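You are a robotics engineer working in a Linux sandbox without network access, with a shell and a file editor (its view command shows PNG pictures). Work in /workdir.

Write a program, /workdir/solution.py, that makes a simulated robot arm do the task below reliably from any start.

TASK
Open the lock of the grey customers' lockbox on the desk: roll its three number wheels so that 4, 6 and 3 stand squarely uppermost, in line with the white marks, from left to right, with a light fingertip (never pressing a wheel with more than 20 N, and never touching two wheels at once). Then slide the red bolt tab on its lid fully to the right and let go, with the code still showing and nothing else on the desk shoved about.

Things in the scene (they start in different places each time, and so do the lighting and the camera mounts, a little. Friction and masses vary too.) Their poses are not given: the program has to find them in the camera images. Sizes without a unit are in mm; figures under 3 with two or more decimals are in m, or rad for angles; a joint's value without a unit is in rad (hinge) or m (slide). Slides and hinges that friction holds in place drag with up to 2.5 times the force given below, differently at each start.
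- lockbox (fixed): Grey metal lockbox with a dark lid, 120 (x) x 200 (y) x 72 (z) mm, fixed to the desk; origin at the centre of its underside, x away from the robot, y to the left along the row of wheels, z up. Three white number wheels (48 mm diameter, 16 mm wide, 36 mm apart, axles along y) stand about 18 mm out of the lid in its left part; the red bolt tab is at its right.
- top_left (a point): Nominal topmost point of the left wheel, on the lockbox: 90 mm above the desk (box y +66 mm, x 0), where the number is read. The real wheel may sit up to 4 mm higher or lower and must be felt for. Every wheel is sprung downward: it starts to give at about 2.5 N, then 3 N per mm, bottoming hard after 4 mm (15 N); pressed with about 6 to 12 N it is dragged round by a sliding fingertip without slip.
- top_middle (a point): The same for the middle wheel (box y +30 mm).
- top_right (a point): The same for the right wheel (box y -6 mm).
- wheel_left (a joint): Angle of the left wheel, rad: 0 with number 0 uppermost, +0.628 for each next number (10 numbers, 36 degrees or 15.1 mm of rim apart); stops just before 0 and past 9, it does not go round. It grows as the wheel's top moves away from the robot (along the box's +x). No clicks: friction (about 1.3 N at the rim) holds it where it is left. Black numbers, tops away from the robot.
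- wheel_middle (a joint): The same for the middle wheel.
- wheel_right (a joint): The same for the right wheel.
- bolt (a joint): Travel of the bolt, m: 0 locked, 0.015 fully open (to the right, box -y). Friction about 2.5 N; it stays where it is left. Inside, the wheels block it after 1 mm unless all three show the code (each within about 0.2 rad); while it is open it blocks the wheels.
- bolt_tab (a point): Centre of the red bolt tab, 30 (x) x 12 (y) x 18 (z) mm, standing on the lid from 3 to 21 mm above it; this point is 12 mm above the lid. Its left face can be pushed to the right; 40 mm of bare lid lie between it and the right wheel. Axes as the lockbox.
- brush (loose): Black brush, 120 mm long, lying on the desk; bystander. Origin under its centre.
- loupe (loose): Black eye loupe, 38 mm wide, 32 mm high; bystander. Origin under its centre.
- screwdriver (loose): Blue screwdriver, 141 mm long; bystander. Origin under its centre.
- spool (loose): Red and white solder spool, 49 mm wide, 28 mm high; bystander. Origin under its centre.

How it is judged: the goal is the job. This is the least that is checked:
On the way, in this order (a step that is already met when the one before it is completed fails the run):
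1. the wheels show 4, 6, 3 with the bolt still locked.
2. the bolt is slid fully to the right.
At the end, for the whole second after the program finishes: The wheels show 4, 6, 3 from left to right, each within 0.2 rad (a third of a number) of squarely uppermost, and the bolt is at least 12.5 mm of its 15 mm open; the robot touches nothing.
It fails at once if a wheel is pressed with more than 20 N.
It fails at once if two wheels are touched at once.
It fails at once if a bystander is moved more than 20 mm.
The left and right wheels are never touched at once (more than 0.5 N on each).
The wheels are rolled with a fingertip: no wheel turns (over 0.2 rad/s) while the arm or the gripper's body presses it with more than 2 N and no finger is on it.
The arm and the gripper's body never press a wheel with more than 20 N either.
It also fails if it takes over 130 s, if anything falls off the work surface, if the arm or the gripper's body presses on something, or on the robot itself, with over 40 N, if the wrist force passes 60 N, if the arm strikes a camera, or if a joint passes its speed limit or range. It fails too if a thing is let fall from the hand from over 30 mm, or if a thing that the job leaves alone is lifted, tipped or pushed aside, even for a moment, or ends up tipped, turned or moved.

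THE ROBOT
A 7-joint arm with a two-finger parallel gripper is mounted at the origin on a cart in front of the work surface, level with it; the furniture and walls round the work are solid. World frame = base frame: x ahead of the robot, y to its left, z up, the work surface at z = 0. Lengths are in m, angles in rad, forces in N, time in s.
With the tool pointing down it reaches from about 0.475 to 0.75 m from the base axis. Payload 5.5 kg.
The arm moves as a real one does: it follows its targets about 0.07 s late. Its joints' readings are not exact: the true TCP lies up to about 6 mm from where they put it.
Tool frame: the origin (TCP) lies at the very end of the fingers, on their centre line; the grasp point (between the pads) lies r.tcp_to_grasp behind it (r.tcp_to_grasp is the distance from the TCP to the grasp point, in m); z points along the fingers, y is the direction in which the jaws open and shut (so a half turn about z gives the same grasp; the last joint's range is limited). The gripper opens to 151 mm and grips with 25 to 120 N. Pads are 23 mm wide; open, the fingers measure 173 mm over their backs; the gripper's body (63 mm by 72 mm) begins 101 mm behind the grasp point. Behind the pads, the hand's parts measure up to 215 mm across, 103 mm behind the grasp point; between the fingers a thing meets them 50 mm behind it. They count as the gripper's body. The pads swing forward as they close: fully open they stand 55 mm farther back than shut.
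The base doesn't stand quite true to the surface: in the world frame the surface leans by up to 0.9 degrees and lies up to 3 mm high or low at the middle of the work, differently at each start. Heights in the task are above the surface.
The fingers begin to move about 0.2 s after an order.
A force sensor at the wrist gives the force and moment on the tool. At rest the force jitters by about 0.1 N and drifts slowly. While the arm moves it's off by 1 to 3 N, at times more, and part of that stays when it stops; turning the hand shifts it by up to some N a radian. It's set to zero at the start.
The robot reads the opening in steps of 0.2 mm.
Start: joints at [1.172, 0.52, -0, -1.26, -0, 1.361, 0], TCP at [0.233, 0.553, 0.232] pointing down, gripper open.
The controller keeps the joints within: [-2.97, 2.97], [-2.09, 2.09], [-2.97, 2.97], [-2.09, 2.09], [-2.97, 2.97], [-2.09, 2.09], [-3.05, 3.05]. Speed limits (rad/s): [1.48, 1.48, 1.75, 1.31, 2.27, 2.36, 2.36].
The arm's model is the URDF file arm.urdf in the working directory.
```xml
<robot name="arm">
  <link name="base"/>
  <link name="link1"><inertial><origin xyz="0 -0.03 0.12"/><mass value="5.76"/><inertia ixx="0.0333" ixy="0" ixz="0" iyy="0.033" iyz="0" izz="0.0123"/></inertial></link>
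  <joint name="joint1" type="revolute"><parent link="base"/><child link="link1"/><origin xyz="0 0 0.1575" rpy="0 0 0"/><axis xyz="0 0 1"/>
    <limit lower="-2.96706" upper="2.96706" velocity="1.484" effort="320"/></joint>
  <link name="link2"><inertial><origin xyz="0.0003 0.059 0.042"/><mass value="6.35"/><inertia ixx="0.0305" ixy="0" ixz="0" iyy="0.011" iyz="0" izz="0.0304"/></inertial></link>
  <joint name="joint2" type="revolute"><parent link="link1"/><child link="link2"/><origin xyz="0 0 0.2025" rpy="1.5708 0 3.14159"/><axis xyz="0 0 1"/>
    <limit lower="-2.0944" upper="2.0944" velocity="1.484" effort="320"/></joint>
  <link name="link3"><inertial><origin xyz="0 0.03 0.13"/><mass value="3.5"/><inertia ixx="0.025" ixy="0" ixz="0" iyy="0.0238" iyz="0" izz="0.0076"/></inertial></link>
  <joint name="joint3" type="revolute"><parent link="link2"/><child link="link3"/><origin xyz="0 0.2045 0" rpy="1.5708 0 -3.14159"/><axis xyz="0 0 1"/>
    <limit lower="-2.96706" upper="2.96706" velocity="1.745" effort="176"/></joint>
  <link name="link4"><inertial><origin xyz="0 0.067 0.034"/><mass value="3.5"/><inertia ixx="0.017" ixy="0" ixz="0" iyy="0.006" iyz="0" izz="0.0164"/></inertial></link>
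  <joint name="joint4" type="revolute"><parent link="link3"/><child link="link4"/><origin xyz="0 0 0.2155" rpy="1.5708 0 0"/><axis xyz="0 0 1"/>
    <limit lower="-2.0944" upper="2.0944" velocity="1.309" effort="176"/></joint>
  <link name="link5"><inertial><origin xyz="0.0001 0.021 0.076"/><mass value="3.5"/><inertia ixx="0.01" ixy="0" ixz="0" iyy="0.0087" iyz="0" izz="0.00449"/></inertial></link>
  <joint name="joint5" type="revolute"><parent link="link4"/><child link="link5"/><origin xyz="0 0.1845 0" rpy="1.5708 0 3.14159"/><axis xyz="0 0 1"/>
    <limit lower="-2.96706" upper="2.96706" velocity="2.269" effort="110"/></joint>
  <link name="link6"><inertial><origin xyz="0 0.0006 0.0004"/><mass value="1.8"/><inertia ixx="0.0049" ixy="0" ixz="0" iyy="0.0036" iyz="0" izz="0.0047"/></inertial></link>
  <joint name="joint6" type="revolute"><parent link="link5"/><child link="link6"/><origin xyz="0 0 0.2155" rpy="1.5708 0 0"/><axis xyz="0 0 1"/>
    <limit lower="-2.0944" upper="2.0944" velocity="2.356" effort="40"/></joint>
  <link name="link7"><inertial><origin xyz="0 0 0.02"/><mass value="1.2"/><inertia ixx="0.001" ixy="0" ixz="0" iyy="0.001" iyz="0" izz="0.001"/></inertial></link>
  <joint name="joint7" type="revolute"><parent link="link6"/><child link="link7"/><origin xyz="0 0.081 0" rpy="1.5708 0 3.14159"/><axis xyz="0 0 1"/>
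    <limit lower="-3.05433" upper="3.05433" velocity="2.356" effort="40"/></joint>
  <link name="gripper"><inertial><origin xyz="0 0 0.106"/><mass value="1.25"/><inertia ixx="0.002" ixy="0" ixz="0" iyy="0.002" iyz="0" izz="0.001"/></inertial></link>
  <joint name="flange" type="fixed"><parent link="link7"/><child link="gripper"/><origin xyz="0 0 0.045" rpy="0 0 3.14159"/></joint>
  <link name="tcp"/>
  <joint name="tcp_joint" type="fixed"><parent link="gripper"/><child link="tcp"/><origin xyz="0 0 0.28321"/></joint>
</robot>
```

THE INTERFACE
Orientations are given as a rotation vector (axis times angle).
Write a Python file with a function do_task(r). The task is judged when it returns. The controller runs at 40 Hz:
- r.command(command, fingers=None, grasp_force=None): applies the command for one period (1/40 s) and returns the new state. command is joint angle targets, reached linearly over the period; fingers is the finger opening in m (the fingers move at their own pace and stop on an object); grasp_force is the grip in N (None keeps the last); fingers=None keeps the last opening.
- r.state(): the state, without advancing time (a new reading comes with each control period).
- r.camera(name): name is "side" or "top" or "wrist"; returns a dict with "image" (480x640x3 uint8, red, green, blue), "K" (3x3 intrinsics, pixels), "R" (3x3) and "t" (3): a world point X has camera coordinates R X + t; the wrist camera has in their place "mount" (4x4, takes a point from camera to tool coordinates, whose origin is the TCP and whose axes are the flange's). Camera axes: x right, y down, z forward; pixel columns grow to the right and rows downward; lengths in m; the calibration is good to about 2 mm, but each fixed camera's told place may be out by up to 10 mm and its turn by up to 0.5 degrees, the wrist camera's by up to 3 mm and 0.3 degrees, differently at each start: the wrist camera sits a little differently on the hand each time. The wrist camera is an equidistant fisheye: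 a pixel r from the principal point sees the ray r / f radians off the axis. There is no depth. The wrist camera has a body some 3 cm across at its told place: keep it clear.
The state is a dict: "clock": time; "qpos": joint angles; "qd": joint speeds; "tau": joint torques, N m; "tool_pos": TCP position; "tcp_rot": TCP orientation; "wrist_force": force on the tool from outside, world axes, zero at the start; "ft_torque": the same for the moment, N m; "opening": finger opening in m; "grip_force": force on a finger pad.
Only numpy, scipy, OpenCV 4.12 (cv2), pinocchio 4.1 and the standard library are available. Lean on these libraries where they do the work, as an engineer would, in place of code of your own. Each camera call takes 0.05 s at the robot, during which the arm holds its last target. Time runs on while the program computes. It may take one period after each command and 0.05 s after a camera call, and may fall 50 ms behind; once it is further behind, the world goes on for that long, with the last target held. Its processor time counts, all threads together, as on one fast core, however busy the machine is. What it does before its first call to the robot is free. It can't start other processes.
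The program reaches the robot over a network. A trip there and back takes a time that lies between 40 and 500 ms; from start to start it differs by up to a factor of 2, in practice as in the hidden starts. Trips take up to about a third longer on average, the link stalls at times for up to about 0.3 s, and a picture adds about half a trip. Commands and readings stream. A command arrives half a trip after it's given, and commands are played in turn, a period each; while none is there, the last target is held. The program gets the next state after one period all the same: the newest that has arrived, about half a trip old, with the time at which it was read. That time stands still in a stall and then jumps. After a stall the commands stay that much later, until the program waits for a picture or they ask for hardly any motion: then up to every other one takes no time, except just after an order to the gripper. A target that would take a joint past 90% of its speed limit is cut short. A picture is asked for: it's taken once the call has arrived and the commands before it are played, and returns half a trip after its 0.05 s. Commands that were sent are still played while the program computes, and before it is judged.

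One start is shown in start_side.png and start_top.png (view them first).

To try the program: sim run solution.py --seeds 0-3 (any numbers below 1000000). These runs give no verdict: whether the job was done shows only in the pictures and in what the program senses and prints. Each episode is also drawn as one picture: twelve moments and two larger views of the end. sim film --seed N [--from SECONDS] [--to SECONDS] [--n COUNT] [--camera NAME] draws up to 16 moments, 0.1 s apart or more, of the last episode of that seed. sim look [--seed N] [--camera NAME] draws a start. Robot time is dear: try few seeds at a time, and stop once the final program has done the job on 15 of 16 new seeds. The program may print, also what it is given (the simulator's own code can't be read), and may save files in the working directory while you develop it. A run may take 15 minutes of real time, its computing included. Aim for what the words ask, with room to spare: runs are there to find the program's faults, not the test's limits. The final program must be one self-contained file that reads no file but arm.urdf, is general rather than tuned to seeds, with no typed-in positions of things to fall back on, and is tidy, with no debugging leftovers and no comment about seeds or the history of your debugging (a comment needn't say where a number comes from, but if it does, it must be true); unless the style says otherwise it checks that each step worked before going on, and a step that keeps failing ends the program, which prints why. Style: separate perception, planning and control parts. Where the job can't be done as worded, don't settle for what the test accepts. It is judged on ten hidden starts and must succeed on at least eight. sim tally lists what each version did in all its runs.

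View /workdir/start_side.png

View /workdir/start_top.png

```bash
cd /workdir; ls -la; sim --help; sim run --help; sim look --help; sim film --help; nproc; python3 -c "import matplotlib, PIL"
```

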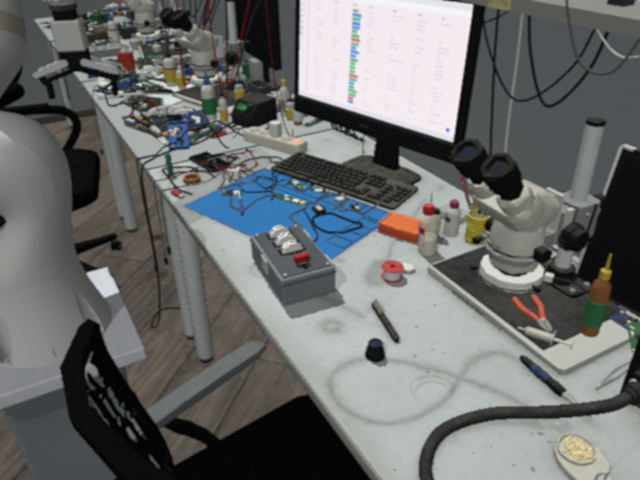

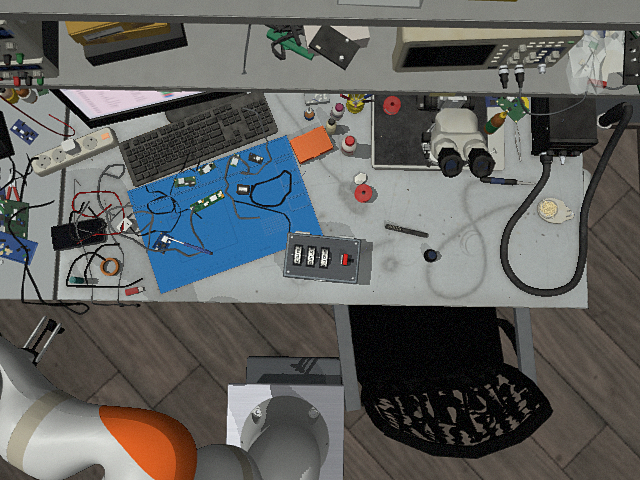

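```text
total 1044
drwxr-xr-x  3 agent agent   4096 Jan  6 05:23 .
drwxr-xr-x 23 root  root    4096 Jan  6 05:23 ..
-rw-r--r--  1 agent agent   3295 Jan  1  1970 arm.urdf
drwxr-xr-x  2 agent agent   4096 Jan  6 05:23 pics
-rw-r--r--  1 agent agent 460101 Jan  1  1970 start_side.png
-rw-r--r--  1 agent agent 589206 Jan  1  1970 start_top.png
usage: sim [-h] {run,look,film,tally} ...

positional arguments:
  {run,look,film,tally}

options:
  -h, --help            show this help message and exit
usage: sim run [-h] [--seeds SEEDS] [--film] program

positional arguments:
  program

options:
  -h, --help     show this help message and exit
  --seeds SEEDS
  --film
usage: sim look [-h] [--seed SEED] [--camera CAMERA]

options:
  -h, --help       show this help message and exit
  --seed SEED
  --camera CAMERA
usage: sim film [-h] [--seed SEED] [--from START] [--to STOP] [--n N]
                [--camera CAMERA]

options:
  -h, --help       show this help message and exit
  --seed SEED
  --from START
  --to STOP
  --n N
  --camera CAMERA
4
Traceback (most recent call last):
  File "<string>", line 1, in <module>
    import matplotlib, PIL
ModuleNotFoundError: No module named 'matplotlib'
```

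```bash
cd /workdir; for s in 0 1 2 3; do sim look --seed $s; done; sim look --seed 0 --camera wrist; ls -la pics; sim tally; python3 -c "import cv2, pinocchio, scipy; print(cv2.__version__, pinocchio.__version__)"
```

```text
picture: /workdir/pics/look_1.png
picture: /workdir/pics/look_2.png
picture: /workdir/pics/look_3.png
picture: /workdir/pics/look_4.png
picture: /workdir/pics/look_5.png
total 2132
drwxr-xr-x 2 agent agent   4096 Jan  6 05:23 .
drwxr-xr-x 3 agent agent   4096 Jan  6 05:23 ..
-rw-r--r-- 1 agent agent 448775 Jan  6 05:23 look_1.png
-rw-r--r-- 1 agent agent 456537 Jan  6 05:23 look_2.png
-rw-r--r-- 1 agent agent 456953 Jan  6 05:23 look_3.png
-rw-r--r-- 1 agent agent 456263 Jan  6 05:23 look_4.png
-rw-r--r-- 1 agent agent 344889 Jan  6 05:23 look_5.png
no runs yet
4.12.0 4.1.0
```

View /workdir/pics/look_2.png

View /workdir/pics/look_5.png

```bash
cd /workdir; for s in 0 1 2 3 4 5 6 7 8 9 10 11; do sim look --seed $s --camera top; done
```

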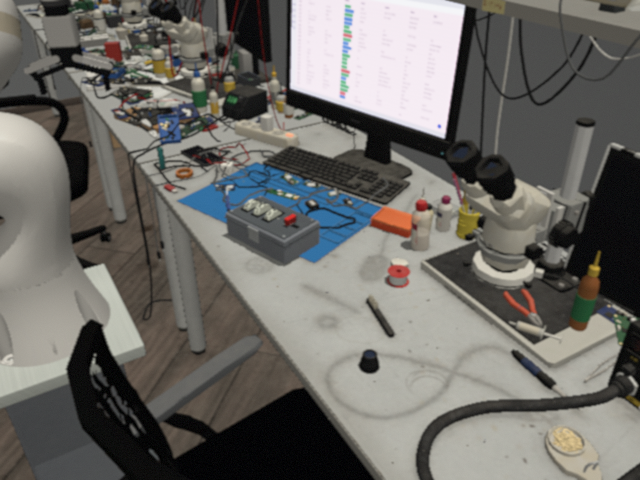

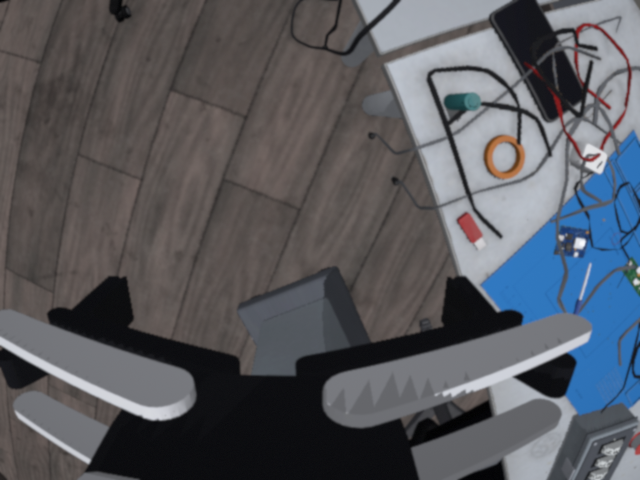

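```text
picture: /workdir/pics/look_6.png
picture: /workdir/pics/look_7.png
picture: /workdir/pics/look_8.png
picture: /workdir/pics/look_9.png
picture: /workdir/pics/look_10.png
picture: /workdir/pics/look_11.png
picture: /workdir/pics/look_12.png
picture: /workdir/pics/look_13.png
picture: /workdir/pics/look_14.png
picture: /workdir/pics/look_15.png
picture: /workdir/pics/look_16.png
picture: /workdir/pics/look_17.png
```

```bash
cd /workdir; mkdir -p dev; python3 -c "
import cv2,numpy as np
ims=[cv2.resize(cv2.imread(f'pics/look_{i}.png')[170:330,200:420],None,fx=2,fy=2,interpolation=cv2.INTER_CUBIC) for i in range(6,18)]
cv2.imwrite('dev/m.png',np.vstack([np.hstack(ims[i:i+4]) for i in (0,4,8)]))"
```

View /workdir/dev/m.png

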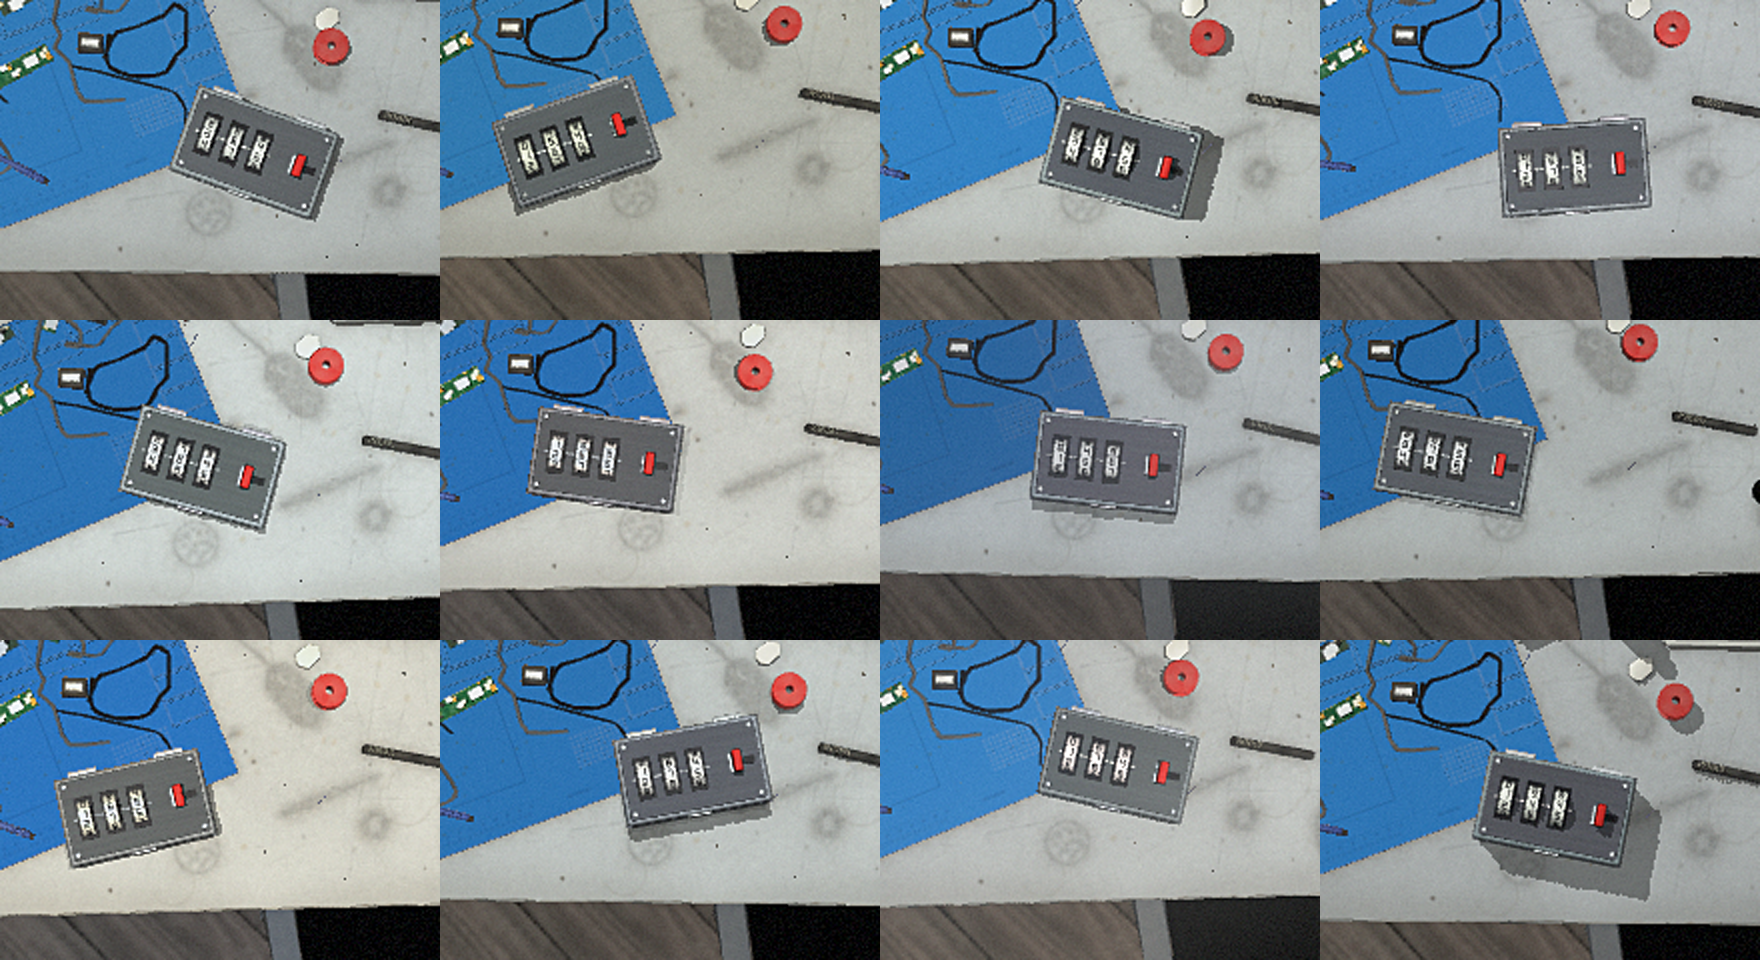

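```bash
cd /workdir; cat > dev/p0.py <<'E'
import numpy as np, pickle, time
def do_task(r):
    np.set_printoptions(precision=4,suppress=True)
    s=r.state(); print(s, r.tcp_to_grasp, [a for a in dir(r) if not a.startswith('_')])
    D={}
    for n in ('top','side','wrist'):
        c=r.camera(n); D[n]=c
        print(n,{k:v for k,v in c.items() if k!='image'}, r.state()['clock'])
    q=np.array(s['qpos'])
    for i in range(100):
        s=r.command(q,fingers=0.0,grasp_force=60)
        if i%5==0: print(i,s['clock'],s['opening'],s['grip_force'],s['wrist_force'],s['tool_pos'])
    D['closed']=r.camera('wrist'); D['s']=s
    pickle.dump(D,open('/workdir/dev/p0.pkl','wb'))
E
sim run dev/p0.py --seeds 0; python3 -c "
import pickle,cv2
D=pickle.load(open('dev/p0.pkl','rb'));cv2.imwrite('dev/m.png',cv2.resize(D['closed']['image'][...,::-1],None,fx=2,fy=2))"
```

View /workdir/dev/m.png

```text
seed 0: ran (5.99 s)
  peaks (forces smoothed over 0.04 s; joint_speed as a share of its limit): {'wrist_N': 0.21, 'joint_speed': 0.0}
  printed:
    {'clock': 0.0, 'qpos': array([ 1.172 ,  0.5202,  0.    , -1.2602,  0.    ,  1.3612,  0.    ]), 'qd': array([-0.0014, -0.0005, -0.0011, -0.0001,  0.0006,  0.0017,  0.    ]), 'tau': array([ -0.2349, -58.4127,  -0.5906,  27.1591,  -0.7047,   0.0516,
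             0.0178]), 'tool_pos': array([0.233 , 0.5529, 0.232 ]), 'tcp_rot': array([ 2.6174,  1.7374, -0.    ]), 'wrist_force': array([0., 0., 0.]), 'ft_torque': array([-0.0044, -0.0028, -0.0066]), 'grip_force': 0.0, 'opening': 0.150822} 0.018 ['PlanningError', 'camera', 'command', 'state', 'tcp_to_grasp']
    top {'K': array([[631.6179,   0.    , 317.3886],
           [  0.    , 631.6179, 224.4092],
           [  0.    ,   0.    ,   1.    ]]), 'R': array([[-0.0002, -1.    , -0.0071],
           [-0.9936,  0.001 , -0.1133],
           [ 0.1133,  0.007 , -0.9935]]), 't': array([-0.0705,  0.5994,  1.7107])} 0.3667
    side {'K': array([[590.2732,   0.    , 319.034 ],
           [  0.    , 590.2732, 238.6197],
           [  0.    ,   0.    ,   1.    ]]), 'R': array([[ 0.8539, -0.5196, -0.0286],
           [-0.2831, -0.4177, -0.8634],
           [ 0.4366,  0.7454, -0.5037]]), 't': array([-0.5379,  0.1923,  1.1749])} 0.9083
    wrist {'K': array([[407.0393,   0.    , 312.6799],
           [  0.    , 407.0393, 239.6477],
           [  0.    ,   0.    ,   1.    ]]), 'mount': array([[ 0.001 , -0.9534, -0.3018,  0.0815],
           [ 1.    ,  0.0008,  0.0007,  0.0147],
           [-0.0004, -0.3018,  0.9534, -0.2236],
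           [ 0.    ,  0.    ,  0.    ,  1.    ]])} 1.4583
    0 1.4833 0.150822 0.0 [-0.1712 -0.0148  0.1105] [0.233  0.5529 0.232 ]
    5 1.5667 0.150822 0.0 [ 0.0246 -0.0826  0.0079] [0.233  0.5529 0.232 ]
    10 1.6667 0.150822 0.0 [0.1551 0.0164 0.0296] [0.233  0.5529 0.232 ]
    15 1.8667 0.150822 0.0 [0.101  0.0236 0.1287] [0.233  0.5529 0.232 ]
    20 1.975 0.150822 0.0 [ 0.0044 -0.1793  0.0169] [0.233  0.5529 0.232 ]
    25 2.1167 0.13770000000000002 0.0 [-0.0529  0.0777  0.0584] [0.233  0.5529 0.232 ]
    30 2.2 0.12555 0.0 [-0.1506  0.0214 -0.0524] [0.233  0.5529 0.232 ]
    35 2.3083 0.10659600000000001 0.0 [-0.0159  0.0637 -0.1258] [0.233  0.5529 0.232 ]
    40 2.4667 0.076464 0.0 [ 0.1476  0.1467 -0.239 ] [0.233  0.5529 0.232 ]
    45 2.5667 0.060426 0.0 [ 0.0692 -0.0881 -0.1232] [0.233  0.5529 0.232 ]
    50 2.675 0.043092000000000005 0.0 [ 0.015   0.1097 -0.1716] [0.233  0.5529 0.232 ]
    55 2.8417 0.016524 0.0 [ 0.2098  0.0198 -0.1573] [0.233  0.5529 0.232 ]
    60 2.9333 0.0017820000000000002 0.0 [ 0.1105 -0.0403 -0.1017] [0.233  0.5529 0.232 ]
    65 3.05 0.0 0.0 [ 0.1057 -0.0326 -0.0768] [0.233  0.5529 0.232 ]
    70 3.2167 0.0 0.0 [0.1656 0.0096 0.18  ] [0.233  0.5529 0.232 ]
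    75 3.3667 0.0 0.0 [-0.0616 -0.1983  0.1416] [0.233  0.5529 0.232 ]
    80 3.4917 0.0 0.0 [0.0177 0.0605 0.0794] [0.233  0.5529 0.232 ]
    85 3.55 -0.0 0.0 [ 0.1655 -0.1042  0.1221] [0.233  0.5529 0.232 ]
    90 3.7167 0.0 0.0 [-0.0342  0.2213 -0.1009] [0.233  0.5529 0.232 ]
    95 3.8583 0.0 0.0 [-0.0091 -0.037   0.1292] [0.233  0.5529 0.232 ]
seed 0 drawn, picture: /workdir/pics/film_1_0.png
1 run
```

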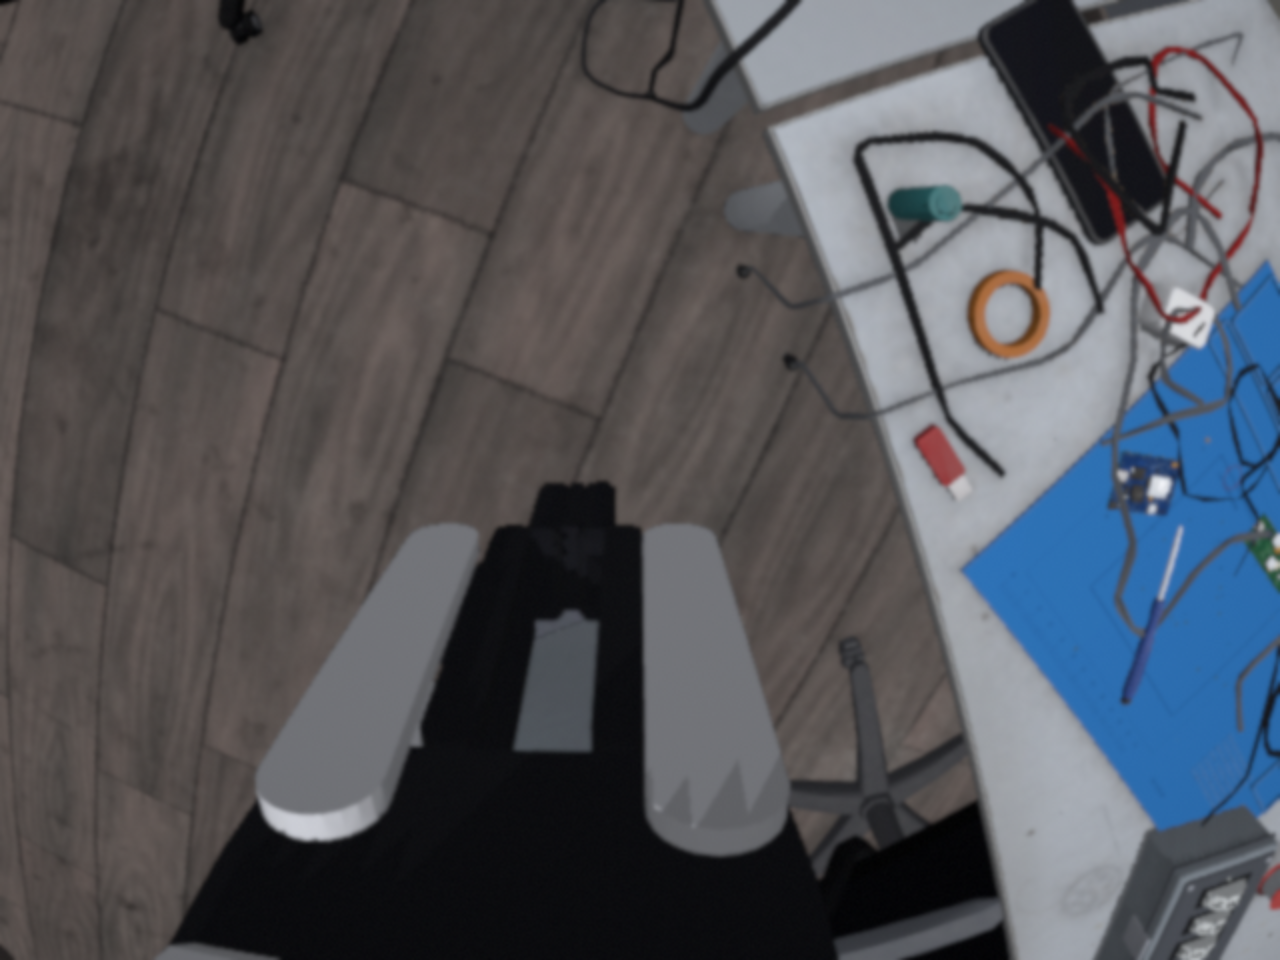

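```bash
cd /workdir; cat > dev/base.py <<'E'
import numpy as np, cv2, pinocchio as pin, pickle
from scipy.spatial.transform import Rotation
DT=1/40
def rot_z(a):
    c,s=np.cos(a),np.sin(a); return np.array([[c,-s,0],[s,c,0],[0,0,1.]])
DOWN=np.diag([1.,-1,-1])
class Kin:
    def __init__(s):
        s.m=pin.buildModelFromUrdf('/workdir/arm.urdf'); s.d=s.m.createData(); s.f=s.m.getFrameId('tcp')
    def fk(s,q):
        pin.framesForwardKinematics(s.m,s.d,np.asarray(q)); return s.d.oMf[s.f].homogeneous.copy()
    def ik(s,p,R,q):
        q=q.copy(); free=[0,1,3,4,5,6]
        for _ in range(30):
            T=s.fk(q); e=np.r_[p-T[:3,3],pin.log3(R@T[:3,:3].T)]
            if np.abs(e).max()<1e-6: break
            J=pin.computeFrameJacobian(s.m,s.d,q,s.f,pin.LOCAL_WORLD_ALIGNED)[:,free]
            q[free]+=np.linalg.solve(J.T@J+1e-6*np.eye(6),J.T@e)
        return q
def coarse(c):
    img=c['image'].astype(np.float32);K,R,t=c['K'],c['R'],c['t']
    red=((img[...,0]>1.8*img[...,1:].max(2))&(img[...,0]>70)).astype(np.uint8)
    g=cv2.GaussianBlur(img.mean(2),(0,0),0.7)
    n,_,st,ce=cv2.connectedComponentsWithStats(red)
    o=-R.T@t
    W=np.array([[x,y,.086] for y in (.066,.03,-.006) for x in np.linspace(-.014,.014,5)])
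    L=np.array([[x,y,.072] for y in np.linspace(-.08,.08,9) for x in (-.04,.04)]+[[x,y,.072] for y in (.048,.012,-.025,-.035) for x in (-.015,.015)])
    best=(-1,)
    for i in range(1,n):
        if not 15<st[i,4]<120: continue
        d=R.T@np.linalg.solve(K,[*ce[i],1]); p=o+d*(.093-o[2])/d[2]
        for a in np.radians(np.arange(-90,90,1)):
            Rz=rot_z(a); org=p-Rz@[0,-.06,.093]
            X=(np.vstack([W,L])@Rz.T+org)@R.T+t; uv=(X@K.T); uv=(uv[:,:2]/uv[:,2:]).astype(np.float32)
            v=cv2.remap(g,uv[None],None,cv2.INTER_LINEAR)[0]
            sc=np.corrcoef(v,np.r_[np.ones(len(W)),np.zeros(len(L))])[0,1]
            if sc>best[0]: best=(sc,org,a)
    return best
class Arm:
    def __init__(s,r):
        s.r=r;s.k=Kin();s.s=r.state();s.q=np.array(s.s['qpos']);s.log=[];s.f=None
    def step(s,q):
        s.q=q; s.s=s.r.command(q,fingers=s.f,grasp_force=60)
        s.log.append(np.r_[s.s['clock'],s.k.fk(q)[:3,3],s.s['tool_pos'],s.s['wrist_force'],s.s['ft_torque']])
    def hold(s,T):
        for _ in range(int(T/DT)): s.step(s.q)
    def jmove(s,p,R,T):
        q0=s.q;q1=s.k.ik(p,R,q0)
        n=int(T/DT)
        for i in range(1,n+1):
            u=i/n;u=u**3*(10-15*u+6*u*u); s.step(q0+u*(q1-q0))
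    def move(s,p,R,T):
        p0=s.k.fk(s.q)[:3,3];n=int(T/DT)
        for i in range(1,n+1):
            u=i/n;u=u**3*(10-15*u+6*u*u); s.step(s.k.ik(p0+u*(p-p0),R,s.q))
    def look(s):
        s.hold(.3); c=s.r.camera('wrist'); s.hold(.3); c['T']=s.k.fk(s.s['qpos']); c['Tc']=s.k.fk(s.q); return c
E
cat > dev/p1_body.py <<'E'
def do_task(r):
    np.set_printoptions(precision=4,suppress=True)
    A=Arm(r); top=r.camera('top'); sc,org,a=coarse(top); print(sc,org,a)
    Rz=rot_z(a);R=Rz@DOWN;B=lambda *p: org+Rz@np.array(p)
    A.f=0.0
    A.jmove(B(-.05,.02,.22),R,2.8); V=[]
    for p in [(-.05,.02,.18),(-.05,.02,.125),(-.075,.04,.125),(-.03,.03,.125),(0,.03,.125),(0.03,0.03,.125)]:
        A.move(B(*p),R,1.0); V.append(A.look()); print(A.q)
    side=r.camera('side')
    A.f=0.15; A.hold(1.5); A.move(B(-.06,.04,.085),R,1.2); V.append(A.look())
    pickle.dump(dict(top=top,V=V,org=org,a=a,log=np.array(A.log),side=side),open(f'/workdir/dev/p1_{int(org[1]*1e4)}.pkl','wb'))
E
cat dev/base.py dev/p1_body.py > dev/p1.py; python3 - <<'E'
import sys; sys.path.insert(0,'dev')
from base import *
D=pickle.load(open('dev/p0.pkl','rb')); c=D['top']
for i in range(6,18):
    c['image']=cv2.imread(f'pics/look_{i}.png')[...,::-1]; print(coarse(c))
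E
```

```text
(np.float64(0.9733702138913493), array([ 5.36633270e-01, -9.76511594e-02, -2.77555756e-17]), np.float64(-0.3141592653589793))
(np.float64(0.9445515025442738), array([ 5.51894900e-01,  6.04212217e-02, -2.77555756e-17]), np.float64(0.3665191429188092))
(np.float64(0.9047451162706172), array([ 5.31295449e-01, -8.00492907e-02, -2.77555756e-17]), np.float64(-0.2617993877991494))
(np.float64(0.9070381994617228), array([ 5.17769872e-01, -9.73726635e-02, -2.77555756e-17]), np.float64(0.05235987755982989))
(np.float64(0.9638042411221175), array([ 5.43514309e-01, -2.78448121e-02, -2.77555756e-17]), np.float64(-0.22689280275926285))
(np.float64(0.9536302374892167), array([ 5.56432904e-01,  2.31215288e-02, -2.77555756e-17]), np.float64(-0.13962634015954636))
(np.float64(0.9055653771265877), array([ 5.52258219e-01, -6.19067552e-02, -2.77555756e-17]), np.float64(-0.12217304763960307))
(np.float64(0.9712900421049014), array([ 5.56348504e-01,  6.17112204e-02, -2.77555756e-17]), np.float64(-0.17453292519943295))
(np.float64(0.970332034969677), array([ 5.17654615e-01,  6.29788674e-02, -2.77555756e-17]), np.float64(0.24434609527920614))
(np.float64(0.8790890525035118), array([ 5.69110218e-01, -9.47287501e-02, -2.77555756e-17]), np.float64(0.17453292519943295))
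(np.float64(0.8921828528866705), array([ 5.74220885e-01, -7.54006422e-02, -2.77555756e-17]), np.float64(-0.20943951023931956))
(np.float64(0.9367061431053728), array([ 5.16826430e-01, -7.20650795e-02, -2.77555756e-17]), np.float64(-0.19198621771937624))
```

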